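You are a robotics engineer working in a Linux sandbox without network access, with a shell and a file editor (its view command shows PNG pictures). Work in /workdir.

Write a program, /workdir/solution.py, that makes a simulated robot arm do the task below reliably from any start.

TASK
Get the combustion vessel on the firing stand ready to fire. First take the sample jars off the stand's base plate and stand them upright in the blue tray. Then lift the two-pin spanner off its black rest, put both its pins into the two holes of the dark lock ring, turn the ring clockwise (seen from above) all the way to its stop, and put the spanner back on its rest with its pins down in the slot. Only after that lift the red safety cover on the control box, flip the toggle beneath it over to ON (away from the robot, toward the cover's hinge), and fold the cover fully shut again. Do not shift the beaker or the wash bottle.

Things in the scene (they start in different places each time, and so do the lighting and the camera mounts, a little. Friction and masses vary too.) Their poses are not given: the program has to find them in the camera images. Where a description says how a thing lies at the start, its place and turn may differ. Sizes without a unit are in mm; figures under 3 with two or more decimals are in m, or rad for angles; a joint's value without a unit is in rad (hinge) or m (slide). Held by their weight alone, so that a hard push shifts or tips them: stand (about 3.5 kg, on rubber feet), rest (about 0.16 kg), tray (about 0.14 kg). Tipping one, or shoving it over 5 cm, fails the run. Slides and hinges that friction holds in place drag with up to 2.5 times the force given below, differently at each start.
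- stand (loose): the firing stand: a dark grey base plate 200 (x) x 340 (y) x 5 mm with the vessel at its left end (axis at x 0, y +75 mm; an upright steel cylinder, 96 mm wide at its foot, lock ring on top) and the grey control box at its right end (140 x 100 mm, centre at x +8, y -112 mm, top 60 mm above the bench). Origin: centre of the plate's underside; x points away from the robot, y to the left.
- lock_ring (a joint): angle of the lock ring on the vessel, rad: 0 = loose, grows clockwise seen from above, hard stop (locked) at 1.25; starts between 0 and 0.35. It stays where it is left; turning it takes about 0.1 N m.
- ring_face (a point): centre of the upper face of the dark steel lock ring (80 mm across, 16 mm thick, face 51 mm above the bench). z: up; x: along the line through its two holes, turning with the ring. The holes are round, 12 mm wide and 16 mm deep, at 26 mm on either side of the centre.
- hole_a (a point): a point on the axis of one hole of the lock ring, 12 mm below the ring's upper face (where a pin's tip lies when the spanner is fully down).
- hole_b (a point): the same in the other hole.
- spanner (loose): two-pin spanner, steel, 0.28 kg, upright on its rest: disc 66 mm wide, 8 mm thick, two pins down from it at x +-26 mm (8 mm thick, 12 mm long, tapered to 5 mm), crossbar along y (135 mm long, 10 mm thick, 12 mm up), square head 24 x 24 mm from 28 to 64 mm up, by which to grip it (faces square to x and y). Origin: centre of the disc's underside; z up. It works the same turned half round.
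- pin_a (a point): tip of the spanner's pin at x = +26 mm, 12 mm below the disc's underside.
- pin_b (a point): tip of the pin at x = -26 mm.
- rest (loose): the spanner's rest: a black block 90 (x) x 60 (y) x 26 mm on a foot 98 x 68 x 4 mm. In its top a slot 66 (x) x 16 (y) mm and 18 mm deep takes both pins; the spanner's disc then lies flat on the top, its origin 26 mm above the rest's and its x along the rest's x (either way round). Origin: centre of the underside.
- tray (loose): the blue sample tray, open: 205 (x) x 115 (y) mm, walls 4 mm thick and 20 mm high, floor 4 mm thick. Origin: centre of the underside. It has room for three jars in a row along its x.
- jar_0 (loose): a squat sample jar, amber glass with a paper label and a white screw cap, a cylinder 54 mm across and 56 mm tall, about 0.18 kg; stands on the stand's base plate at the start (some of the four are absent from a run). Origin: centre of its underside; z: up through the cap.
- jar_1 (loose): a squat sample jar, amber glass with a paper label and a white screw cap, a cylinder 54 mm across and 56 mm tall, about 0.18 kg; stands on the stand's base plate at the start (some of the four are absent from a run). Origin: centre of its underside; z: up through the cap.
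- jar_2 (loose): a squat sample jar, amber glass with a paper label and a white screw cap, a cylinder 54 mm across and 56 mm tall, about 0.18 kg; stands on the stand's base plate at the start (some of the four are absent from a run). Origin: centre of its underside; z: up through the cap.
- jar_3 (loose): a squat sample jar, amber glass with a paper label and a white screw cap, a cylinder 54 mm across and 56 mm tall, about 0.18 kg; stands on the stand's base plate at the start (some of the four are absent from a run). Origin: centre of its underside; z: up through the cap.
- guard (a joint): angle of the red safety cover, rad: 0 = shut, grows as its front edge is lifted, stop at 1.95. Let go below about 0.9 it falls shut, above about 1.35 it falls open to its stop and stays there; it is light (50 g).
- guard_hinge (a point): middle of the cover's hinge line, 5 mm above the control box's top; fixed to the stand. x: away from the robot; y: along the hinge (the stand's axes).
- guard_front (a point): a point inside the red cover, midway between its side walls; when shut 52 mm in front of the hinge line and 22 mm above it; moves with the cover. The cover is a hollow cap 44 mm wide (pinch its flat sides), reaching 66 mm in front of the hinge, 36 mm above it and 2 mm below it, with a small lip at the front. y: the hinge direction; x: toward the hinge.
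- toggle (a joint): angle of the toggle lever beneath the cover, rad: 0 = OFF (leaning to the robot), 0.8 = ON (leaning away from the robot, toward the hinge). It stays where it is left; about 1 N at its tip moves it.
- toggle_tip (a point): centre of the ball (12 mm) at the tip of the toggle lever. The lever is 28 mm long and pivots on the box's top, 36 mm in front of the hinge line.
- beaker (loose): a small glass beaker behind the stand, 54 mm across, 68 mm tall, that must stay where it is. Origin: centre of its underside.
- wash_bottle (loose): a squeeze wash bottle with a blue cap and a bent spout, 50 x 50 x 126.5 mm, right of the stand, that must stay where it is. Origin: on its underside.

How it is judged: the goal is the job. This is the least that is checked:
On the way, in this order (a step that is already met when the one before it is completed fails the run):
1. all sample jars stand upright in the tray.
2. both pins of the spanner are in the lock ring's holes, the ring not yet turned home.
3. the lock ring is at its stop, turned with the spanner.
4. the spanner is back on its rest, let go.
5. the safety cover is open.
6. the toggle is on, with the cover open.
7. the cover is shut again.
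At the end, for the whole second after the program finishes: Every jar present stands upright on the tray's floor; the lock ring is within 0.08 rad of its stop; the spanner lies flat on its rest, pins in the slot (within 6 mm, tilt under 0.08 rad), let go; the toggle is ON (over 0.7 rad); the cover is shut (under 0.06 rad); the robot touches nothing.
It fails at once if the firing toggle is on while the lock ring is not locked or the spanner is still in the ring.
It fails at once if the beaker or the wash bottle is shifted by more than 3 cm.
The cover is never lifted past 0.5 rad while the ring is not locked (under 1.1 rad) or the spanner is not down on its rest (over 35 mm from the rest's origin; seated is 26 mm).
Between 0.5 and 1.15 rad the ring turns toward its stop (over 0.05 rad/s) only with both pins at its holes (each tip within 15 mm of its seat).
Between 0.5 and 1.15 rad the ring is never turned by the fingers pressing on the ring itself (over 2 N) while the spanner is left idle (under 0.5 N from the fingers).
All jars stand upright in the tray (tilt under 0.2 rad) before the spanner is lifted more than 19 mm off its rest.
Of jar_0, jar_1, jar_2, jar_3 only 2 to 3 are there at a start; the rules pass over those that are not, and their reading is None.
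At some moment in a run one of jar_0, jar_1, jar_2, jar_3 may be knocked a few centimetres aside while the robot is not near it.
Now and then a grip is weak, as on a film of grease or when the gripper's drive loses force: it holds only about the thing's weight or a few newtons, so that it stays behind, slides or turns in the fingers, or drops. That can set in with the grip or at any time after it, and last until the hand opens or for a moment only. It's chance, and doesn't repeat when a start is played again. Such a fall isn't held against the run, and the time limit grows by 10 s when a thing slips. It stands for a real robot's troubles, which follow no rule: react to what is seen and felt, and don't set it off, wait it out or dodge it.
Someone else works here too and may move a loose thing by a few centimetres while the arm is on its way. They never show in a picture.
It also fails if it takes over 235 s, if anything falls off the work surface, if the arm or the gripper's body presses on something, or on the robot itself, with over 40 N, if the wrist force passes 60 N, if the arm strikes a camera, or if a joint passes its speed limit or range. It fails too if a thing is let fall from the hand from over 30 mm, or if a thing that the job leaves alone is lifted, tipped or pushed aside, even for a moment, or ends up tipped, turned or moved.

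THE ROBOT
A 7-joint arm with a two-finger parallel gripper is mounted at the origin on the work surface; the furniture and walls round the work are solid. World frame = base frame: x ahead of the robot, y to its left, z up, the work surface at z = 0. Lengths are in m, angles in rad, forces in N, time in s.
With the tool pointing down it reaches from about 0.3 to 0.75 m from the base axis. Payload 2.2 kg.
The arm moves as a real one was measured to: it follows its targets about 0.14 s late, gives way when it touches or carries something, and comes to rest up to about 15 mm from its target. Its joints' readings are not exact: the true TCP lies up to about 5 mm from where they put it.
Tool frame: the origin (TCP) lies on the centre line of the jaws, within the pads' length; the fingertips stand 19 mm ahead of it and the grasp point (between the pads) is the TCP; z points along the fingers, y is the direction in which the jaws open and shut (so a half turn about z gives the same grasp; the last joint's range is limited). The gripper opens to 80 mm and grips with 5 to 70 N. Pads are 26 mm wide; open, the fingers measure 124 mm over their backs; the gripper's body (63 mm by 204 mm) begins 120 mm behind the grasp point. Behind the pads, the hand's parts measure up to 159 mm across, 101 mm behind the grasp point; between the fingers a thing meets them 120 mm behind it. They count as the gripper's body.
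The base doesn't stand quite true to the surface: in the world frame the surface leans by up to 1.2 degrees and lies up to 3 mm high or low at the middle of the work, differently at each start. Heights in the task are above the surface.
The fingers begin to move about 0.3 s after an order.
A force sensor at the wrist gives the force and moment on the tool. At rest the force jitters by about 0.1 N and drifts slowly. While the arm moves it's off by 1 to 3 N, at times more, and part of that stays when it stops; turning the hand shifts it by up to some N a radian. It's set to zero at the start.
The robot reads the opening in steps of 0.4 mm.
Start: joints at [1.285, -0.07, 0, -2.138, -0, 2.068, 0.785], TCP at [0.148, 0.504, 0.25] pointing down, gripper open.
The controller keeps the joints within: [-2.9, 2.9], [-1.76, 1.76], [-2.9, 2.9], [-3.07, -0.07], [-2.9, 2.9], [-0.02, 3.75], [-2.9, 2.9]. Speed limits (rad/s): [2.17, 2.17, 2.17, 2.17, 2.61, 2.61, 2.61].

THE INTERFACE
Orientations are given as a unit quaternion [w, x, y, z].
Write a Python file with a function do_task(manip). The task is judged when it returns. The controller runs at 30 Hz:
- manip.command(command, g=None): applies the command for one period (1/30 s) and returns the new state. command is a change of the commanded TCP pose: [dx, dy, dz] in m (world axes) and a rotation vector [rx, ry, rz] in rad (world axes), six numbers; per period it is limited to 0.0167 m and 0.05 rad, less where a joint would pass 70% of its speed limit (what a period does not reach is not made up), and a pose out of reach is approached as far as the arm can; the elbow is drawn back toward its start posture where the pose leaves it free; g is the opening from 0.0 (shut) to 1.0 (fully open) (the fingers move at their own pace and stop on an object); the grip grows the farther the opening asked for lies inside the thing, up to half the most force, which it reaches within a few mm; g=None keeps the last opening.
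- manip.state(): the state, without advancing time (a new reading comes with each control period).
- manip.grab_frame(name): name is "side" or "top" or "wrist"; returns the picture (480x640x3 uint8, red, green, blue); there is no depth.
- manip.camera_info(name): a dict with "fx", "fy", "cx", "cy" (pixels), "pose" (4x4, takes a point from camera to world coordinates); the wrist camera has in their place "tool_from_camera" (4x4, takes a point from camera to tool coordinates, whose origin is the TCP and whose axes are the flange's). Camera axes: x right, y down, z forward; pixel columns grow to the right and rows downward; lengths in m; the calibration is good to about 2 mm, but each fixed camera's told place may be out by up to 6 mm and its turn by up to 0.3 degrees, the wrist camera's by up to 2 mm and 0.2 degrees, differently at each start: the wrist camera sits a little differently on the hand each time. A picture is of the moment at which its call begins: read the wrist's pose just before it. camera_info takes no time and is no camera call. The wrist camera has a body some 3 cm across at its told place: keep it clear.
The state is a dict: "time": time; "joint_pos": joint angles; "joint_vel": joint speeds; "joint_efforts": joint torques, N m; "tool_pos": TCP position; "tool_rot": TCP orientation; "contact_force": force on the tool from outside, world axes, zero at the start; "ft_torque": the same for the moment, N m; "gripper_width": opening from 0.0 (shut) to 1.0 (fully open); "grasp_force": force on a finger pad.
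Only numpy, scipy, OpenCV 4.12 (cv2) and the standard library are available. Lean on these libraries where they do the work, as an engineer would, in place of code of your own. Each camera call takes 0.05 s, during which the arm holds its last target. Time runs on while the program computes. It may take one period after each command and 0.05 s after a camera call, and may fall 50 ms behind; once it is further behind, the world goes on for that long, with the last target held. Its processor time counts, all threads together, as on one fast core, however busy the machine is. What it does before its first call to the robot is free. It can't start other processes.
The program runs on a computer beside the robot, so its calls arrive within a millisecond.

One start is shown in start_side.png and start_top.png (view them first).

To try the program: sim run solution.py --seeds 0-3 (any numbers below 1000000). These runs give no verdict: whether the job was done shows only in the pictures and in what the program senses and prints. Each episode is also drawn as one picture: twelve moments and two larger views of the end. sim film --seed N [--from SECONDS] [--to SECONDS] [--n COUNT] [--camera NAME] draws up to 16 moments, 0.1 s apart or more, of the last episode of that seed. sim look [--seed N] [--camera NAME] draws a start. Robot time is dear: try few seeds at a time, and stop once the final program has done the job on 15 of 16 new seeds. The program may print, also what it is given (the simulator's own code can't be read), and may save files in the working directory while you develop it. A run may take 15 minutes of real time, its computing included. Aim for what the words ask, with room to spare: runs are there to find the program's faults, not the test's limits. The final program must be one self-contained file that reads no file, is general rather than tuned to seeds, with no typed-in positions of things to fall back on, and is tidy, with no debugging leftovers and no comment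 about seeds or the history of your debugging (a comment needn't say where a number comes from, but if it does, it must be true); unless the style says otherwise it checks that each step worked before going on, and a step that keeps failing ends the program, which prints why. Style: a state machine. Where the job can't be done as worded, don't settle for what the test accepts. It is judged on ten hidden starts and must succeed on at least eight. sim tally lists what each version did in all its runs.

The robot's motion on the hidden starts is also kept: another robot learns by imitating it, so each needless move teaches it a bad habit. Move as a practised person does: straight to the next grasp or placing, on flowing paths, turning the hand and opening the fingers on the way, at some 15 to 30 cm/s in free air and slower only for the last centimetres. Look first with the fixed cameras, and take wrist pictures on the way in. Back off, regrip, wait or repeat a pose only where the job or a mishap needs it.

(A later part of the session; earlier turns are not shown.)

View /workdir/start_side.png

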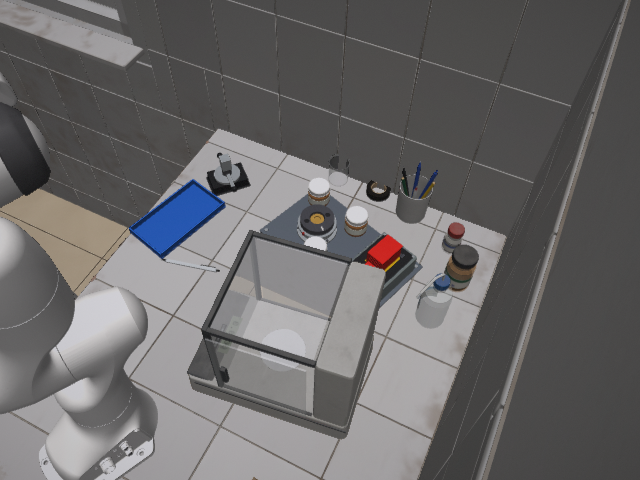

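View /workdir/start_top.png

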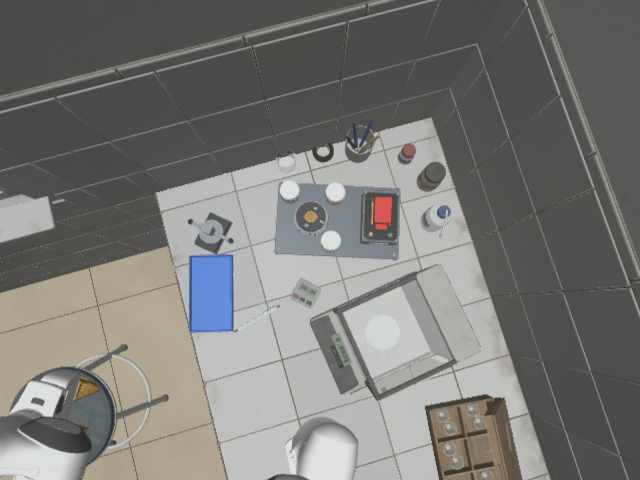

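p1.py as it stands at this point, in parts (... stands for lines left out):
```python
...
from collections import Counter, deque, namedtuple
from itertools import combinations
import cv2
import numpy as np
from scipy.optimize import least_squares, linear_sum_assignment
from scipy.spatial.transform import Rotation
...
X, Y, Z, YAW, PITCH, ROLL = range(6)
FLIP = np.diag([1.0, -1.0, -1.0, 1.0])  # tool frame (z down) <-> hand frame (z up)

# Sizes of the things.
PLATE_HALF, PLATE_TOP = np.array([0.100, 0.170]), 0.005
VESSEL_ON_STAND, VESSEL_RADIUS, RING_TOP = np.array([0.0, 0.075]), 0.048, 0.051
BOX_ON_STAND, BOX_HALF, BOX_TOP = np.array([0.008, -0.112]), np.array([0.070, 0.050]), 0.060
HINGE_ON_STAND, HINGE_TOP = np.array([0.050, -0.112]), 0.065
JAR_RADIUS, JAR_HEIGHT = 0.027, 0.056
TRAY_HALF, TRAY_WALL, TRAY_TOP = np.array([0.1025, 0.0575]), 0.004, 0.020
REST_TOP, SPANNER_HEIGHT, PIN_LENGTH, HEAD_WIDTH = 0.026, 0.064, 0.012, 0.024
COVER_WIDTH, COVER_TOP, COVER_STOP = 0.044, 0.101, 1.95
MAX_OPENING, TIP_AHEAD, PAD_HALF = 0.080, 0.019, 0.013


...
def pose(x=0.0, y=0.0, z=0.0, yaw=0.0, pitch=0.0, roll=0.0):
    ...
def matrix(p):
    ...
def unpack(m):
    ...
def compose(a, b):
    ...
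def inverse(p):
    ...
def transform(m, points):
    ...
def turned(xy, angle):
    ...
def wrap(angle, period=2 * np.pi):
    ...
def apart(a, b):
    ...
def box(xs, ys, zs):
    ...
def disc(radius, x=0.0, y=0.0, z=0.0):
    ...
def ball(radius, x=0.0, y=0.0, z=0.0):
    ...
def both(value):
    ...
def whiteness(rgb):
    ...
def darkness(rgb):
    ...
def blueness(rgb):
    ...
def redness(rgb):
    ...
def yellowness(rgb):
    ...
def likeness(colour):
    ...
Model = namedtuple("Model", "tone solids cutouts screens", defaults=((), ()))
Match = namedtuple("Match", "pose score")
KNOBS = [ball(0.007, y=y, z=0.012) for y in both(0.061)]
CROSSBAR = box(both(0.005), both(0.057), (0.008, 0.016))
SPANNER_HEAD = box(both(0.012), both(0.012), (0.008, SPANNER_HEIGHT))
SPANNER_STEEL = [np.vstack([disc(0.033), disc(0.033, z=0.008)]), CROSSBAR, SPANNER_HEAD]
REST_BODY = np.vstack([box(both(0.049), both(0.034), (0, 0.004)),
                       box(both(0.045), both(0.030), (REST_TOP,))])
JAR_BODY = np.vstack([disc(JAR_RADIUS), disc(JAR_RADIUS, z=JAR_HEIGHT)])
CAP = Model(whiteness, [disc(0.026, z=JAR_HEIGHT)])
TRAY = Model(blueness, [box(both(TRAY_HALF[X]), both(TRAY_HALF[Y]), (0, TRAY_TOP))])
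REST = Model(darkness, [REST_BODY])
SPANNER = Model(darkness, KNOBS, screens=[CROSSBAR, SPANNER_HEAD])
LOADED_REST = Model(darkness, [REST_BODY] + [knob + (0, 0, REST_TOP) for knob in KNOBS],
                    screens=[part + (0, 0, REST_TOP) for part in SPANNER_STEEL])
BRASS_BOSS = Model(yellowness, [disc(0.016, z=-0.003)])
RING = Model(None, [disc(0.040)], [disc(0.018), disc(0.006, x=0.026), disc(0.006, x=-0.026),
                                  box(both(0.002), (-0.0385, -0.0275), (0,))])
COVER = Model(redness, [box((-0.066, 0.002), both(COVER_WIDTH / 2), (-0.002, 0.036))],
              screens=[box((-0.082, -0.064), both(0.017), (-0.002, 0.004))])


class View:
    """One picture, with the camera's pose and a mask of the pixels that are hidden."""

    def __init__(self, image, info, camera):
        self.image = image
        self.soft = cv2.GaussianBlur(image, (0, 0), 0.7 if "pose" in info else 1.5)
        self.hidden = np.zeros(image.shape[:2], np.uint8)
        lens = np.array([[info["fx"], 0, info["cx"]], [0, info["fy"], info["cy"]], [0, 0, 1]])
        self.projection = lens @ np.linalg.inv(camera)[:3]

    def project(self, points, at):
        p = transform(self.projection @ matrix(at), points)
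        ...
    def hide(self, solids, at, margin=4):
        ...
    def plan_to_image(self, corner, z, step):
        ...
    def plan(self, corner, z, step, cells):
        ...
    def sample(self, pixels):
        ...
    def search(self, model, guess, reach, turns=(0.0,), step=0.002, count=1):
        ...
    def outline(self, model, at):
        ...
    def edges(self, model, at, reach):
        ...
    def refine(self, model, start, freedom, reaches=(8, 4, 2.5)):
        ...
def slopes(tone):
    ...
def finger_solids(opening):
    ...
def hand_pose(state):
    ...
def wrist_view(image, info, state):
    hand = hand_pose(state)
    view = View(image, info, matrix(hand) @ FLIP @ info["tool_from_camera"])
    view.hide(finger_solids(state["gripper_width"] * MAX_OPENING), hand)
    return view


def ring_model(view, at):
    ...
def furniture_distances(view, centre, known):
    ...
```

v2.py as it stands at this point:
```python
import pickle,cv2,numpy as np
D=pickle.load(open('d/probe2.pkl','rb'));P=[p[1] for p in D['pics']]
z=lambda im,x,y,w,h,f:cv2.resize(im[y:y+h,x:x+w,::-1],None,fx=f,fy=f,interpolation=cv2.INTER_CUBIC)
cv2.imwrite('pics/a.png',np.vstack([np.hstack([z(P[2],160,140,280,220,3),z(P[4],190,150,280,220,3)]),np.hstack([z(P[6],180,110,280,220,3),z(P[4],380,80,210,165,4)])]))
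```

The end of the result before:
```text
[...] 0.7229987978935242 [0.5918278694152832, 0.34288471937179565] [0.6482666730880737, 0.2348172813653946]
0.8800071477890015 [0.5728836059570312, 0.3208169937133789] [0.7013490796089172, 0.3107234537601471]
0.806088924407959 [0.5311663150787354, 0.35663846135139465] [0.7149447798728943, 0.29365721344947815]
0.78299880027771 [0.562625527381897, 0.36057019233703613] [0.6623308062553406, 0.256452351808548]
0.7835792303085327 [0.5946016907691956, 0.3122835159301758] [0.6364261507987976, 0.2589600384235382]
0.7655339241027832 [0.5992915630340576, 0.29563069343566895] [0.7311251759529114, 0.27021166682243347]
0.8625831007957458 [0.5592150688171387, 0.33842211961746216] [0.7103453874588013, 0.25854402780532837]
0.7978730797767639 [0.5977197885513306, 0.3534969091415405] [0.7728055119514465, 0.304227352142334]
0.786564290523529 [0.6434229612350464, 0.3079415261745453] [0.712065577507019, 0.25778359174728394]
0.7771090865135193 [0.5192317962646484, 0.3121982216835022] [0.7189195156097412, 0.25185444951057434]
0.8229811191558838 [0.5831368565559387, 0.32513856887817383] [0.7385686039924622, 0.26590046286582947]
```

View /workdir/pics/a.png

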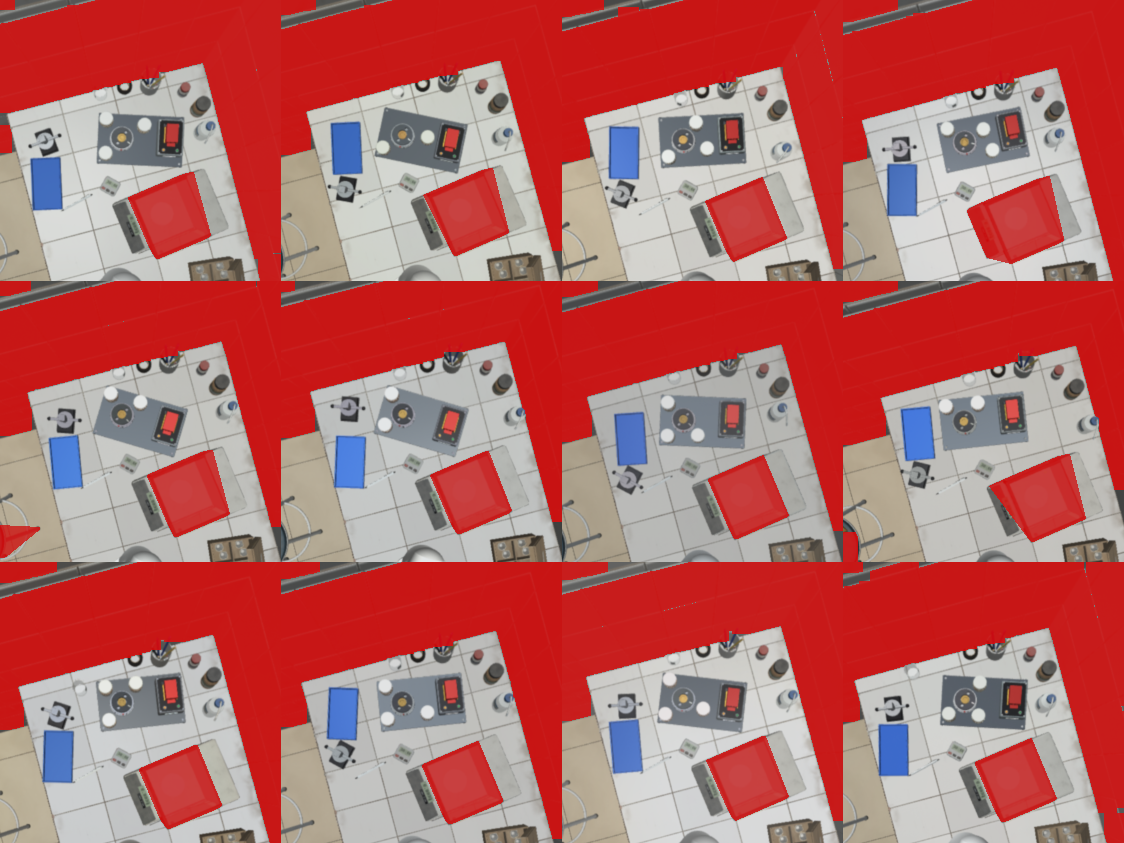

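```bash
cd /workdir; cat > p3.py <<'E'


# ---------------------------------------------------------------- what is where

class Failure(Exception):
    """The job cannot go on."""


class Scene:
    """The latest known poses of the things, and how to update them from a picture."""

    def __init__(self, view):
        middle = pose(*view.aim_point)
        self.tray = self.first_sight(view, "tray", TRAY, middle, np.arange(-0.7, 0.71, 0.1), 0.004)
        self.rest = self.first_sight(view, "spanner", LOADED_REST, middle, np.arange(-0.9, 0.91, 0.15), 0.003)
        self.ring = self.first_sight(view, "vessel", BRASS_BOSS, middle + pose(z=RING_TOP), [0.0], 0.003)
        self.hinge = self.first_sight(view, "cover", COVER, middle + pose(z=HINGE_TOP),
                                      np.arange(-0.45, 0.46, 0.15), 0.004)
        self.spanner = self.rest + pose(z=REST_TOP)
        seen, drawn = self.hinge - self.ring, HINGE_ON_STAND - VESSEL_ON_STAND
        self.stand_yaw = wrap(np.arctan2(seen[Y], seen[X]) - np.arctan2(drawn[Y], drawn[X]))
        self.hinge[YAW] = self.stand_yaw
        self.ring[YAW] = self.locked_yaw + RING_TRAVEL
        self.ring_measured = False
        plate = Obstacle(self.stand, PLATE_HALF, 0.0, PLATE_TOP)
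        caps = view.search(CAP, self.stand + pose(z=PLATE_TOP), 0.18, count=4)
        self.waiting = [c.pose for c in caps if c.score > 0.7 and plate.gap(c.pose[:2]) < 0.03]
        self.placed = []
        if not self.waiting:
            raise Failure("no sample jar is to be seen on the stand")
        self.map_corner, self.map_step, self.map = furniture_distances(
            view, self.stand, [plate] + self.obstacles())

    @staticmethod
    def first_sight(view, name, model, middle, turns, step):
        match = view.search(model, middle, 0.36, turns, step)[0]
        if match.score < 0.42:
            raise Failure(f"the top camera does not show the {name}")
        return view.refine(model, match.pose, pose(0.01, 0.01, 0, 0.1 * (len(turns) > 1)), (3, 2)).pose

    @property
    def stand(self):
        xy = self.ring[:2] - turned(VESSEL_ON_STAND, self.stand_yaw)
        return pose(*xy, self.ring[Z] - RING_TOP, self.stand_yaw)

    @property
    def locked_yaw(self):
        """At the ring's stop, the line through its holes lies along the stand."""
        return self.stand_yaw - np.pi / 2

    def obstacles(self, but=None):
        stand, point = self.stand, np.zeros(2)
        things = [Obstacle(self.ring, point, VESSEL_RADIUS, 0.0),
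                  Obstacle(compose(stand, pose(*BOX_ON_STAND)), BOX_HALF, 0.0, BOX_TOP),
                  Obstacle(compose(self.hinge, pose(x=-0.033)), (0.035, 0.022), 0.0, 0.036),
                  Obstacle(self.tray, TRAY_HALF, 0.0, TRAY_TOP),
                  Obstacle(self.rest, (0.049, 0.034), 0.0, REST_TOP)]
        if self.spanner is not None:
            things += [Obstacle(self.spanner, (0.0, 0.061), 0.007, 0.019),
                       Obstacle(self.spanner, point, 0.017, SPANNER_HEIGHT)]
        return things + [Obstacle(jar, point, JAR_RADIUS, JAR_HEIGHT)
                         for jar in self.waiting + self.placed if jar is not but]

    def highest_between(self, a, b, radius):
        """Height of the tallest thing within radius of the straight way from a to b."""
        way = np.linspace(a[:2], b[:2], 30)
        return max([t.at[Z] + t.top for t in self.obstacles() if t.gap(way).min() < radius], default=0.0)

    def furniture_gap(self, at, yaws):
        """Room left between the furniture and the hand's body and camera, for each yaw."""
        outline = np.array([(x, y) for x in (-0.032, 0, 0.032) for y in (-0.102, -0.05, 0.05, 0.102)]
                           + [(0.096, -0.018), (0.091, -0.03), (0.091, -0.006), (-0.046, 0.0)])
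        points = np.array([at[:2] + turned(outline, yaw) for yaw in yaws])
        cells = np.float32((points - self.map_corner) / self.map_step)
        return cv2.remap(self.map, cells, None, cv2.INTER_LINEAR, borderMode=cv2.BORDER_REPLICATE).min(axis=1)

    def finger_gap(self, at, yaws, opening, but=None):
        """Room left between the open fingers and the things that reach up to them, for each yaw."""
        outline = np.array([(x, side * (opening / 2 + back)) for x in (-PAD_HALF, 0, PAD_HALF)
                            for side in both(1) for back in (0.0, 0.016)])
        points = np.array([at[:2] + turned(outline, yaw) for yaw in yaws])
        tall = [t for t in self.obstacles(but) if t.at[Z] + t.top > at[Z] - TIP_AHEAD]
        return np.min([t.gap(points).min(axis=1) for t in tall], axis=0)

    def free_spot(self, jars):
        """Where in the tray (tray frame) to stand the next jar so that all the jars still fit."""
        taken = [compose(inverse(self.tray), jar)[:2] for jar in self.placed]
        rows = (0.0, -0.02, 0.02) if taken else (0.0,)
        spots = [(x, y) for x in np.arange(0.064, -0.065, -0.008) for y in rows]
        plans = np.array([list(chosen) + taken for chosen in combinations(spots, jars)])
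        gaps = np.full(len(plans), 0.009 if jars + len(taken) > 2 else 0.018)
        for i, j in combinations(range(plans.shape[1]), 2):
            if i < jars:
                gaps = np.minimum(gaps, np.linalg.norm(plans[:, i] - plans[:, j], axis=1) - 2 * JAR_RADIUS)
        best = np.argmax(gaps - np.abs(plans[:, :jars]).sum(axis=1) @ (0.001, 0.1))
        return pose(*plans[best, 0], TRAY_WALL)

    @staticmethod
    def track(view, model, guess, freedom=pose(0.01, 0.01, 0.006, 0.1), reach=0.07, turn=0.3):
        """The thing's pose if it is clearly seen near the guess, else None."""
        rough = view.search(model, guess, reach, np.arange(-turn, turn + 0.01, 0.15), 0.003)[0]
        fine = view.refine(model, rough.pose, freedom)
        return fine.pose if rough.score > 0.3 and fine.score > 0.55 else None

    def see_ring(self, view, anew=False):
        boss = view.search(BRASS_BOSS, self.ring, 0.07)[0]
        if boss.score < 0.5:
            return False
        model = ring_model(view, boss.pose)
        turn = 0.3 if self.ring_measured and not anew else 0.9
        rough = view.search(model, boss.pose, 0.006, np.arange(-turn, turn + 0.01, 0.1))[0]
        fine = view.refine(model, rough.pose, pose(0.005, 0.005, 0.005, 0.1), (6, 3, 2.5))
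        if fine.score < 0.6:
            return False
        shift = pose(*(fine.pose - self.ring)[:3])
        if not self.ring_measured and np.hypot(*shift[:2]) < 0.018:
            self.map_corner = self.map_corner + shift[:2]
        for thing in self.waiting + [self.hinge]:
            thing += shift
        self.ring, self.ring_measured = fine.pose, True
        return True

    @staticmethod
    def see_jars(view, jars, others):
        """Update the jars in place from their caps; returns those that were seen."""
        middle = np.mean(jars, axis=0) * pose(1, 1, 1)
        reach = np.abs(np.array(jars)[:, :2] - middle[:2]).max() + 0.06
        caps = [c for c in view.search(CAP, middle, reach, count=4) if c.score > 0.5]
        caps = [view.refine(CAP, c.pose, pose(0.005, 0.005), (5, 2.5)) for c in caps]
        caps = [c.pose for c in caps if c.score > 0.6]
        if not caps:
            return []
        distances = np.array([[min(apart(jar, cap), 0.075) for cap in caps] for jar in jars + others])
        seen = []
        for i, j in zip(*linear_sum_assignment(distances ** 2)):
            if i < len(jars) and distances[i, j] < 0.075:
                jars[i][:2] = caps[j][:2]
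                seen.append(jars[i])
        return seen

    def see_tray(self, view):
        tray = self.track(view, TRAY, self.tray)
        if tray is None:
            return False
        for jar in self.placed:
            jar[:3] = compose(tray, compose(inverse(self.tray), jar))[:3]
        self.tray = tray
        return True


# ---------------------------------------------------------------- the job

JAR_OPENING, JAR_GRIP = 0.072, 0.044       # opening on the way in, and TCP height on the jar
SPANNER_OPENING, SPANNER_GRIP = 0.050, 0.046
COVER_OPENING, COVER_GRIP = 0.064, pose(x=-0.050, z=0.023)
LOOKING_HEIGHT = 0.125
MAX_TRIES = 6


class Mishap(Exception):
    """A step went wrong in a way that the named state can put right."""

    def __init__(self, why, state):
        super().__init__(why)
        self.state = state


def last_joint(at, yaw):
    """Angle of the arm's last joint with the hand pointing down."""
    return np.pi / 4 + np.arctan2(at[Y], at[X]) - yaw


def shortfall(gap, wanted):
    return np.maximum(wanted - gap, 0.0)


class Job:
    """The state machine. Each state is a method that returns the next state, or None at the end."""

    def __init__(self, manip):
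        self.arm = Arm(manip)
        self.scene = None
        self.jar = None    # the jar being fetched or carried
        self.held = None   # pose of the carried thing in the hand frame
        self.ring_locked = False

    def run(self):
        state, mishaps = self.survey, Counter()
        while state:
            try:
                state = state()
            except Mishap as mishap:
                print(f"{self.arm.time:.1f} s, {state.__name__}: {mishap}")
                mishaps[state.__name__] += 1
                if mishaps[state.__name__] >= MAX_TRIES:
                    raise Failure(f"{state.__name__} keeps failing: {mishap}") from None
                self.arm.watch = None
                self.arm.halt([Z])
                state = mishap.state

    # -- moves shared by the states

    def travel(self, aim, look, hang=TIP_AHEAD, radius=0.06, lowest=LOOKING_HEIGHT, looks=(0.11, 0.035)):
        """Rise, cross over to above aim() and look on the way in; False if no look saw the thing.

        hang and radius say how far the hand, with its load, reaches below and round the TCP.
        """
        arm, axes = self.arm, [X, Y, YAW, PITCH, ROLL]
        height = max(lowest, self.scene.highest_between(arm.hand, aim(), radius) + hang + 0.018)
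        if arm.goal[Z] < height:
            arm.move_z(height)
        else:
            arm.move_z(height, at_least=stroke_time(aim() - arm.goal))
        arm.run(lambda: arm.reference[Z] > height - 0.025 and arm.hand[Z] > height - 0.05, 1.0)
        arm.compliant = False
        arm.move(aim(), axes)
        seen = False
        for distance in looks:
            arm.run(lambda: self.way_left() < distance)
            seen = look(arm.wrist_view()) or seen
            arm.move(aim(), axes, at_least=min(arm.time_left, 0.6))
            arm.tick()
        return seen

    def way_left(self):
        left = self.arm.goal - self.arm.reference
        return max(np.hypot(left[X], left[Y]), 0.08 * abs(left[YAW]))

    def line_up(self, gate, tolerance):
        """Sink to the gate height, and go on as soon as the hand is over its goal."""
        arm = self.arm

        def ready():
            off = arm.goal - arm.hand
            return (arm.reference[Z] < gate + 0.012 and np.hypot(off[X], off[Y]) < tolerance
                    and np.abs(off[3:]).max() < 12 * tolerance)

        arm.run(lambda: self.way_left() < 0.025)
        arm.move_z(gate)
        arm.run(ready, 2.0)

    def sink(self, z, speed, force, until=None):
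        """Go down to z; True if something pushes back with the given force before that."""
        arm = self.arm
        before = arm.wrench(8)[Z]
        arm.move_z(z, speed=speed)
        arm.run(lambda: arm.wrench()[Z] - before > force or (until and until()), 0.3)
        touched = arm.wrench()[Z] - before > force
        if touched:
            arm.compliant = True
            arm.halt([Z])
        return touched

    def grasp(self, z, width, squeeze, retry):
        """Go down round the thing and close on it, the fingers starting as the hand arrives."""
        arm = self.arm
        if self.sink(z, 0.12, 7.0, lambda: arm.time_left < 0.12):
            raise Mishap("the fingers came down on something", retry)
        arm.opening = width - squeeze
        arm.run(lambda: arm.width < width + 0.005, 1.0)
        arm.compliant = True
        arm.run(lambda: arm.state["grasp_force"] > min(15.0, 1500 * squeeze), 0.5)
        if abs(arm.width - width) > 0.004 or arm.state["grasp_force"] < 1.0:
            raise Mishap("the fingers did not close on the thing", retry)

    def keep_hold(self, width, recover):
        """From now on, notice at once when the thing leaves the fingers."""
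        def watch():
            if self.arm.width < width - 0.004:
                raise Mishap("the thing slipped out of the fingers", recover)
        self.arm.watch = watch

    def let_go(self, opening):
        arm = self.arm
        arm.watch, self.held = None, None
        if arm.width < opening - 0.002:
            free = min(arm.width + 0.004, opening - 0.002)
            arm.opening = opening
            arm.run(lambda: arm.width > free, 1.2)
        arm.opening = opening

    def hand_for(self, thing):
        """The hand pose that puts the carried thing at the given pose."""
        hand = compose(thing, inverse(self.held))
        hand[YAW] = thing[YAW] + wrap(hand[YAW] - thing[YAW])
        return hand

    def best_yaw(self, at, opening, onward, but=None):
        """The hand's yaw at a jar: clear of everything first, then with the least turning."""
        yaws = np.arange(-1.8, 3.8, 0.05)
        yaws = yaws[np.abs(last_joint(at, yaws)) < 2.6]
        cost = (800 * shortfall(self.scene.finger_gap(at, yaws, opening, but), 0.010)
                + 500 * shortfall(self.scene.furniture_gap(at, yaws), 0.014)
                + 0.5 * np.abs(yaws - self.arm.hand[YAW]) + 0.6 * np.abs(yaws - onward))
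        return yaws[cost.argmin()]

    # -- states

    def survey(self):
        self.scene = Scene(self.arm.top_view())
        return self.fetch_jar

    def fetch_jar(self):
        arm, scene = self.arm, self.scene
        jar = self.jar = min(scene.waiting, key=lambda j: apart(j, scene.tray))
        self.let_go(JAR_OPENING)

        def aim():
            grip = pose(*jar[:3]) + pose(z=JAR_GRIP)
            return grip + pose(yaw=self.best_yaw(grip, JAR_OPENING, scene.tray[YAW], jar))

        def look(view):
            scene.see_ring(view)
            return any(j is jar for j in scene.see_jars(view, scene.waiting, scene.placed))

        if not self.travel(aim, look):
            raise Mishap("the jar is not where it was", self.fetch_jar)
        self.line_up(jar[Z] + JAR_HEIGHT + TIP_AHEAD + 0.008, 0.005)
        self.grasp(jar[Z] + JAR_GRIP, 2 * JAR_RADIUS, 0.010, self.fetch_jar)
        self.held = pose(z=jar[Z] - arm.hand[Z])
        return self.place_jar

    def place_jar(self):
        arm, scene = self.arm, self.scene
        jars_left = len(scene.waiting)
        scene.waiting = [j for j in scene.waiting if j is not self.jar]
        self.keep_hold(2 * JAR_RADIUS, self.find_jar)

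        def aim():
            hand = self.hand_for(compose(scene.tray, scene.free_spot(jars_left)))
            hand[YAW] = self.best_yaw(hand, JAR_OPENING, scene.tray[YAW])
            return hand

        def look(view):
            view.hide([JAR_BODY], compose(arm.hand, self.held), 8)
            seen = scene.see_tray(view)
            if scene.placed:
                scene.see_jars(view, scene.placed, scene.waiting)
            return seen

        if not self.travel(aim, look, -self.held[Z], JAR_RADIUS + 0.03, 0.10):
            raise Mishap("the tray is not where it was", self.place_jar)
        down = scene.tray[Z] + TRAY_WALL - self.held[Z]
        self.line_up(down + (JAR_HEIGHT + 0.008 if scene.placed else 0.03), 0.004)
        self.sink(down + 0.010, 0.14, 7.0, lambda: arm.reference[Z] < down + 0.02)
        if not arm.compliant and not self.sink(down - 0.012, 0.04, 3.5):
            raise Mishap("the jar did not meet the tray's floor", self.place_jar)
        self.jar[:3] = compose(arm.hand, self.held)[:3]
        self.let_go(JAR_OPENING)
        scene.placed.append(self.jar)
        return self.fetch_jar if scene.waiting else self.fetch_spanner

    def find_jar(self):
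        raise Failure("jar lost")

    def find_spanner(self):
        raise Failure("spanner lost")

    def spanner_yaw(self):
        """Which way round to take the spanner so that the hand can turn the ring all the way."""
        scene, costs = self.scene, {}
        for turn in (0.0, np.pi):
            at_rest, locked = scene.spanner[YAW] + turn, scene.locked_yaw + turn
            costs[turn] = (turn + 100 * shortfall(2.8, last_joint(scene.ring, locked - 0.08)) * 0
                           + 100 * shortfall(2.8 - last_joint(scene.ring, locked - 0.08), 0.0)
                           + 800 * shortfall(scene.furniture_gap(scene.spanner, [at_rest])[0], 0.010))
        return min(costs, key=costs.get)

    def fetch_spanner(self):
        arm, scene = self.arm, self.scene

        def aim():
            return scene.spanner + pose(z=SPANNER_GRIP, yaw=self.spanner_yaw())

        def look(view):
            rest = scene.track(view, LOADED_REST, scene.rest)
            if rest is not None:
                scene.rest, scene.spanner = rest, rest + pose(z=REST_TOP)
            return rest is not None

        if not self.travel(aim, look):
            raise Mishap("the spanner is not where it was", self.fetch_spanner)
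        arm.opening = SPANNER_OPENING
        self.line_up(scene.spanner[Z] + SPANNER_HEIGHT + TIP_AHEAD + 0.008, 0.003)
        self.grasp(scene.spanner[Z] + SPANNER_GRIP, HEAD_WIDTH, 0.010, self.fetch_spanner)
        self.held = compose(inverse(arm.hand), scene.spanner) * pose(1, 0, 1)
        scene.spanner = None
        return self.insert_spanner

    def see_held_spanner(self, view):
        """Measure how the spanner sits in the fingers, then mask it in the picture."""
        fit = view.refine(SPANNER, compose(view.hand, self.held), pose(0.004, 0.004, 0.004, 0.03))
        if fit.score > 0.5:
            self.held = compose(inverse(view.hand), fit.pose)
        view.hide(SPANNER_STEEL + KNOBS, compose(view.hand, self.held))

    def seat_pins(self, seat, retry):
        """Lower the spanner's pins into the openings of a face until its disc lies on it."""
        arm = self.arm
        down = self.hand_for(seat)[Z]
        self.line_up(down + PIN_LENGTH + 0.008, 0.0015)
        touched = self.sink(down - 0.010, 0.045, 5.0)
        if not touched or arm.hand[Z] > down + 0.006:
            raise Mishap("the pins did not go in", retry)

    def insert_spanner(self):
        arm, scene = self.arm, self.scene
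        self.keep_hold(HEAD_WIDTH, self.find_spanner)
        turn = np.pi * np.round((arm.hand[YAW] - scene.rest[YAW]) / np.pi)

        def look(view):
            self.see_held_spanner(view)
            return scene.see_ring(view)

        if not self.travel(lambda: self.hand_for(scene.ring + pose(yaw=turn)), look,
                           PIN_LENGTH - self.held[Z], 0.085, looks=(0.13, 0.08, 0.02)):
            raise Mishap("the ring is not where it was", self.insert_spanner)
        self.seat_pins(scene.ring, self.insert_spanner)
        return self.turn_ring

    def turn_ring(self):
        arm, scene = self.arm, self.scene
        start, axis = arm.goal, scene.ring[:2]
        sweep = scene.ring[YAW] - scene.locked_yaw + 0.08

        def path(angle):
            xy = axis + turned(start[:2] - axis, -angle)
            return pose(*xy, start[Z], start[YAW] - angle, *start[4:])

        before = arm.wrench(4)[5]
        main = sweep - 0.10
        duration = 1.7 * main / 1.0
        arm.follow(lambda u: path(u * main), duration)
        arm.follow(lambda u: path(main + u * 0.3), 1.7, delay=0.7 * duration)
        if not arm.run(lambda: arm.wrench()[5] - before > 0.55, 0.3):
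            raise Mishap("the ring did not reach its stop", self.turn_ring)
        arm.halt([YAW])
        scene.ring[YAW] = scene.locked_yaw
        self.ring_locked = True
        arm.move(arm.goal + pose(yaw=0.03), [YAW])
        return self.return_spanner

    def return_spanner(self):
        arm, scene = self.arm, self.scene
        turn = np.pi * np.round((arm.hand[YAW] - scene.ring[YAW]) / np.pi)

        def look(view):
            self.see_held_spanner(view)
            rest = scene.track(view, REST, scene.rest)
            if rest is not None:
                scene.rest = rest
            return rest is not None

        if not self.travel(lambda: self.hand_for(scene.rest + pose(z=REST_TOP, yaw=turn)), look,
                           PIN_LENGTH - self.held[Z], 0.085, looks=(0.13, 0.08, 0.02)):
            raise Mishap("the rest is not where it was", self.return_spanner)
        self.seat_pins(scene.rest + pose(z=REST_TOP), self.return_spanner)
        scene.spanner = scene.rest + pose(z=REST_TOP)
        self.let_go(COVER_OPENING)
        return self.open_cover

    def cover_grip(self, angle):
        grip = compose(self.scene.hinge + pose(pitch=angle), COVER_GRIP)
        return pose(*grip[:3], self.scene.hinge[YAW])

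    def swing_cover(self, start, end, retry):
        """Pinch the cover lightly, so that it can pivot in the fingers, and carry it round its hinge."""
        arm = self.arm
        self.grasp(self.cover_grip(start)[Z], COVER_WIDTH, 0.002, retry)
        arm.follow(lambda u: self.cover_grip(start + u * (end - start)), 1.7)
        arm.run(grace=0.1)
        self.let_go(COVER_OPENING)

    def open_cover(self):
        arm, scene = self.arm, self.scene

        def look(view):
            scene.see_ring(view)
            hinge = scene.track(view, COVER, scene.hinge, turn=0.15)
            if hinge is not None:
                scene.hinge = hinge
            return hinge is not None

        if not self.travel(lambda: self.cover_grip(0.0), look, lowest=0.145, looks=(0.22, 0.08, 0.025)):
            raise Mishap("the cover is not where it was", self.open_cover)
        self.line_up(scene.hinge[Z] + 0.036 + TIP_AHEAD + 0.008, 0.003)
        self.swing_cover(0.0, 1.85, self.open_cover)
        return self.flip_toggle

    def flip_toggle(self):
        arm, scene = self.arm, self.scene
        arm.compliant = False
        arm.move(compose(scene.hinge, pose(x=-0.076, z=0.07)))
        arm.run(lambda: compose(inverse(scene.hinge), arm.hand)[X] < 0.0)
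        arm.opening = 0.002
        arm.run(lambda: self.way_left() < 0.03)
        arm.wrist_view()
        arm.move_z(scene.hinge[Z] + 0.031)
        arm.run()
        arm.wrist_view()
        before = arm.wrench(4)[:2]
        forward = turned(np.array([1.0, 0.0]), scene.hinge[YAW])
        arm.move(compose(scene.hinge, pose(x=-0.034, z=0.031)), speed=0.05)
        arm.run(lambda: (before - arm.wrench()[:2]) @ forward > 6.0, 0.3)
        arm.halt([X, Y])
        arm.wrist_view()
        return self.close_cover

    def close_cover(self):
        arm, scene = self.arm, self.scene
        arm.opening = COVER_OPENING
        self.travel(lambda: self.cover_grip(COVER_STOP), lambda view: True, lowest=0.155, looks=(0.07, 0.02))
        self.line_up(scene.hinge[Z] + 0.065 + TIP_AHEAD, 0.003)
        self.swing_cover(COVER_STOP, 0.0, self.close_cover)
        arm.move_z(arm.goal[Z] + 0.07)
        arm.run()
        arm.wrist_view()
        return None


def do_task(manip):
    try:
        Job(manip).run()
    except Failure as failure:
        print(f"Stopped: {failure}")
E
python3 - <<'E'
s=open('p1.py').read()
s=s.replace('''        self.projection = lens @ np.linalg.inv(camera)[:3]
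''','''        self.projection = lens @ np.linalg.inv(camera)[:3]
        self.aim_point = camera[:2, 3] - camera[:2, 2] * camera[2, 3] / camera[2, 2]
        self.hand = hand
''').replace('def __init__(self, image, info, camera):','def __init__(self, image, info, camera, hand=None):').replace('info["tool_from_camera"])','info["tool_from_camera"], hand)').replace('JAR_RADIUS, JAR_HEIGHT =','RING_TRAVEL = 1.25\nJAR_RADIUS, JAR_HEIGHT =')
open('p1.py','w').write(s)
E
cat > dev.py <<'E'


# ======== development recorder (not part of the solution)
import pickle, os, time as _t, traceback
np.set_printoptions(precision=4,suppress=True,linewidth=200)
class Rec:
    def __init__(s,m): s.m=m; s.log=[]; s.pics=[]; s.ev=[]; s.job=None; s.name=''
    def state(s): return s.m.state()
    def camera_info(s,n): return s.m.camera_info(n)
    def grab_frame(s,n):
        st=s.m.state(); im=s.m.grab_frame(n); s.pics.append(dict(name=n,state=st,im=im,info=s.m.camera_info(n),phase=s.name,fits=[])); return im
    def command(s,c,g=None):
        a=s.job.arm
        if 'HOOK' in globals(): g=HOOK(s,g)
        st=s.m.command(c,g); s.log.append(dict(st,ref=a.reference.copy(),trim=a.trim.copy(),g=g,phase=s.name,comp=a.compliant)); return st
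_do=do_task
def do_task(m):
    r=Rec(m)
    oi=Job.__init__
    def ini(self,mm): oi(self,mm); r.job=self
    Job.__init__=ini
    def wrapf(n,f):
        def g(self,*a,**k):
            r.name=n; r.ev.append((r.state()['time'],n)); return f(self,*a,**k)
        g.__name__=n; return g
    src=list(vars(Job))
    for n in src[src.index('survey'):]:
        f=getattr(Job,n)
        if callable(f) and f.__code__.co_argcount==1 and not n.endswith('_yaw'): setattr(Job,n,wrapf(n,f))
    names={id(v):k for k,v in globals().items() if isinstance(v,Model)}
    orf=View.refine
    def rf(self,model,start,*a,**k):
        x=orf(self,model,start,*a,**k); r.pics[-1]['fits'].append((names.get(id(model),'RING'),x.pose.copy(),x.score)); return x
    View.refine=rf
    osk=Job.sink
    def sk(self,z,*a,**k):
        x=osk(self,z,*a,**k)
        if x: r.ev.append((self.arm.time,'touch %.1f mm above target; off %s'%((self.arm.hand[Z]-z)*1e3,((self.arm.hand-self.arm.goal)*1e3).round(1))))
        return x
    Job.sink=sk
    try: _do(r)
    except Exception: traceback.print_exc(file=__import__('sys').stdout)
    r.name='END'; print('end %.1f'%m.state()['time'])
    for c in ('wrist','side'): r.grab_frame(c)
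    n=int.from_bytes(os.urandom(3),'big'); print('recid',n)
    pickle.dump(dict(log=r.log,pics=r.pics,ev=r.ev),open('d/r%d.pkl'%n,'wb'))
E
cat > go.sh <<'E'
cat p1.py p2.py p3.py > solution.py; cat solution.py dev.py $2 > run.py
sim run run.py --seeds $1 > out.txt; grep -v recid out.txt
awk '/^seed [0-9]+:/{s=$2; sub(":","",s)} /recid /{print "mv d/r"$2".pkl d/run"s".pkl"}' out.txt | sh
E
cat > an.py <<'E'
import sys,pickle
from solution import *
import solution as S
np.set_printoptions(precision=4,suppress=True,linewidth=220)
def load(s): return pickle.load(open(f'd/run{s}.pkl','rb'))
def view(p): return wrist_view(p['im'],p['info'],p['state']) if p['name']=='wrist' else View(p['im'],p['info'],p['info']['pose'])
def sheet(D,idx,cols=5,f=.6):
    ims=[]
    for i in idx:
        p=D['pics'][i];v=view(p);im=p['im'][:,:,::-1].copy()
        for n,po,sc in p['fits']:
            pts,_=v.outline(getattr(S,n),po)
            for a in v.project(pts,po): cv2.circle(im,tuple(np.int32(a+.5)),1,(0,255,0) if sc>.55 else (0,0,255),-1)
        cv2.putText(im,'%d %.1f %s'%(i,p['state']['time'],p['phase']),(5,25),0,.8,(255,0,255),2);ims.append(cv2.resize(im,None,fx=f,fy=f,interpolation=cv2.INTER_AREA))
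    while len(ims)%cols: ims.append(ims[0]*0)
    cv2.imwrite('pics/a.png',np.vstack([np.hstack(ims[i:i+cols]) for i in range(0,len(ims),cols)]))
def trace(D,a,b,k=2):
    for l in [l for l in D['log'] if a<=l['time']<=b][::k]:
        h=hand_pose(l);print('%.2f'%l['time'],l['phase'][:8],int(l['comp']),(h*1e3).round(1),((l['ref']-h)*1e3).round(1),l['contact_force'].round(1),'%.2f w%.1f g%.1f F%.1f'%(l['ft_torque'][2],l['gripper_width']*80,l['g']*80,l['grasp_force']))
def plot(D):
    L=D['log'];t=np.array([l['time'] for l in L]);H=np.array([hand_pose(l) for l in L]);sp=np.linalg.norm(np.gradient(H[:,:3],t,axis=0),axis=1);W=1900;k=W/t[-1]
    im=np.full((1100,W,3),255,np.uint8);F=np.array([l['contact_force'] for l in L])
    rows=[(sp*600,200,'speed'),(H[:,2]*900,420,'z'),(H[:,3]*50,540,'yaw'),(F[:,0]*8,750,'Fx'),(F[:,1]*8,750,''),(F[:,2]*8,750,''),(np.array([l['grasp_force'] for l in L])*3,980,'grip'),(np.array([l['ft_torque'][2] for l in L])*80,1070,'Mz')]
    for j,(y,o,n) in enumerate(rows):
        cv2.line(im,(0,o),(W,o),(200,200,200));cv2.polylines(im,[np.c_[t*k,o-y].astype(np.int32)],False,[(0,0,255),(0,150,0),(255,0,0)][j%3]);cv2.putText(im,n,(2,o+14),0,.5,(0,0,0))
    for tt,n in D['ev']:
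        if ' ' not in n: cv2.line(im,(int(tt*k),0),(int(tt*k),1100),(180,180,180));cv2.putText(im,'%s %.1f'%(n[:9],tt),(int(tt*k),12),0,.4,(0,0,0))
    cv2.imwrite('pics/b.png',im)
if __name__=='__main__':
    D=load(sys.argv[1])
    for e in D['ev']: print('%.2f'%e[0],e[1])
    for i,p in enumerate(D['pics']):
        for n,po,sc in p['fits']: print(i,'%.1f'%p['state']['time'],n,(po*1e3).round(1),'%.2f'%sc)
    sheet(D,range(len(D['pics'])));plot(D)
E
sh go.sh 0; python3 an.py 0
```

View /workdir/pics/a.png

View /workdir/pics/b.png

```text
seed 0: ran (31.17 s, 0.26 s of it while the program computed)
  peaks (forces smoothed over 0.04 s; joint_speed as a share of its limit): {'wrist_N': 13.38, 'joint_speed': 0.45}
  printed:
    29.7 s, insert_spanner: the thing slipped out of the fingers
    Stopped: spanner lost
    end 29.7
seed 0 drawn, picture: /workdir/pics/film_16_0.png
1 run
0.00 survey
0.25 fetch_jar
4.95 place_jar
8.08 touch 12.1 mm above target; off [-1.6 -1.5  0.   0.   2.   0.4]
8.48 fetch_jar
12.05 place_jar
16.35 touch 12.2 mm above target; off [ 2.   1.7  0.   0.4 -4.   2.5]
16.75 fetch_jar
21.25 place_jar
25.48 touch 16.2 mm above target; off [-0.8 -1.   0.  -1.5  7.8  1.5]
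25.88 fetch_spanner
29.15 insert_spanner
29.72 find_spanner
0 0.0 TRAY [408.3 288.8   0.   44.7   0.    0. ] 1.00
0 0.0 LOADED_REST [574.1 290.6   0.  350.    0.    0. ] 0.90
0 0.0 BRASS_BOSS [585.8  -9.9  51.    0.    0.    0. ] 1.00
0 0.0 COVER [ 627.9 -201.1   65.   -56.2    0.     0. ] 1.00
1 2.8 CAP [517.3  50.1   5.    0.    0.    0. ] 0.78
2 3.2 RING [ 576.9  -11.6   50.7 -640.9    0.     0. ] 0.97
2 3.2 CAP [518.5  51.1   4.7   0.    0.    0. ] 0.78
2 3.2 CAP [467.7  -8.3   4.7   0.    0.    0. ] 0.21
3 6.2 TRAY [395.5 285.8  -0.3  49.9   0.    0. ] 1.00
4 6.6 TRAY [396.9 283.5   1.6  52.3   0.    0. ] 1.00
5 10.2 RING [ 577.6  -12.3   52.3 -638.5    0.     0. ] 0.95
5 10.2 CAP [648.2  48.7   6.3   0.    0.    0. ] 0.57
6 10.5 RING [ 577.1  -12.4   51.6 -642.4    0.     0. ] 0.90
6 10.5 CAP [648.9  48.1   5.6   0.    0.    0. ] 0.89
6 10.5 CAP [637.4 -72.8   5.6   0.    0.    0. ] 0.25
7 13.8 TRAY [396.6 283.7   2.2  51.6   0.    0. ] 1.00
7 13.8 CAP [461.1 280.3   6.3   0.    0.    0. ] 0.78
8 14.2 TRAY [397.5 282.6   2.7  51.1   0.    0. ] 1.00
8 14.2 CAP [456.7 284.5   6.8   0.    0.    0. ] 1.00
9 19.2 RING [ 576.2  -10.    50.8 -641.7    0.     0. ] 0.93
9 19.2 CAP [624.  -89.2   4.8   0.    0.    0. ] 0.53
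10 19.6 RING [ 576.6   -9.8   53.4 -648.7    0.     0. ] 0.84
10 19.6 CAP [625.7 -97.3   7.4   0.    0.    0. ] 0.95
11 23.7 TRAY [396.8 284.3   2.6  50.3   0.    0. ] 1.00
11 23.7 CAP [457.2 279.    6.8   0.    0.    0. ] 0.82
12 24.1 TRAY [393.9 283.2   1.4  48.9   0.    0. ] 0.64
12 24.1 CAP [456.5 284.9   5.6   0.    0.    0. ] 0.95
12 24.1 CAP [396.  303.3   5.6   0.    0.    0. ] 0.87
13 27.2 LOADED_REST [565.  284.6   0.8 335.5   0.    0. ] 0.72
14 27.5 LOADED_REST [563.6 284.7   0.5 362.5   0.    0. ] 0.83
```

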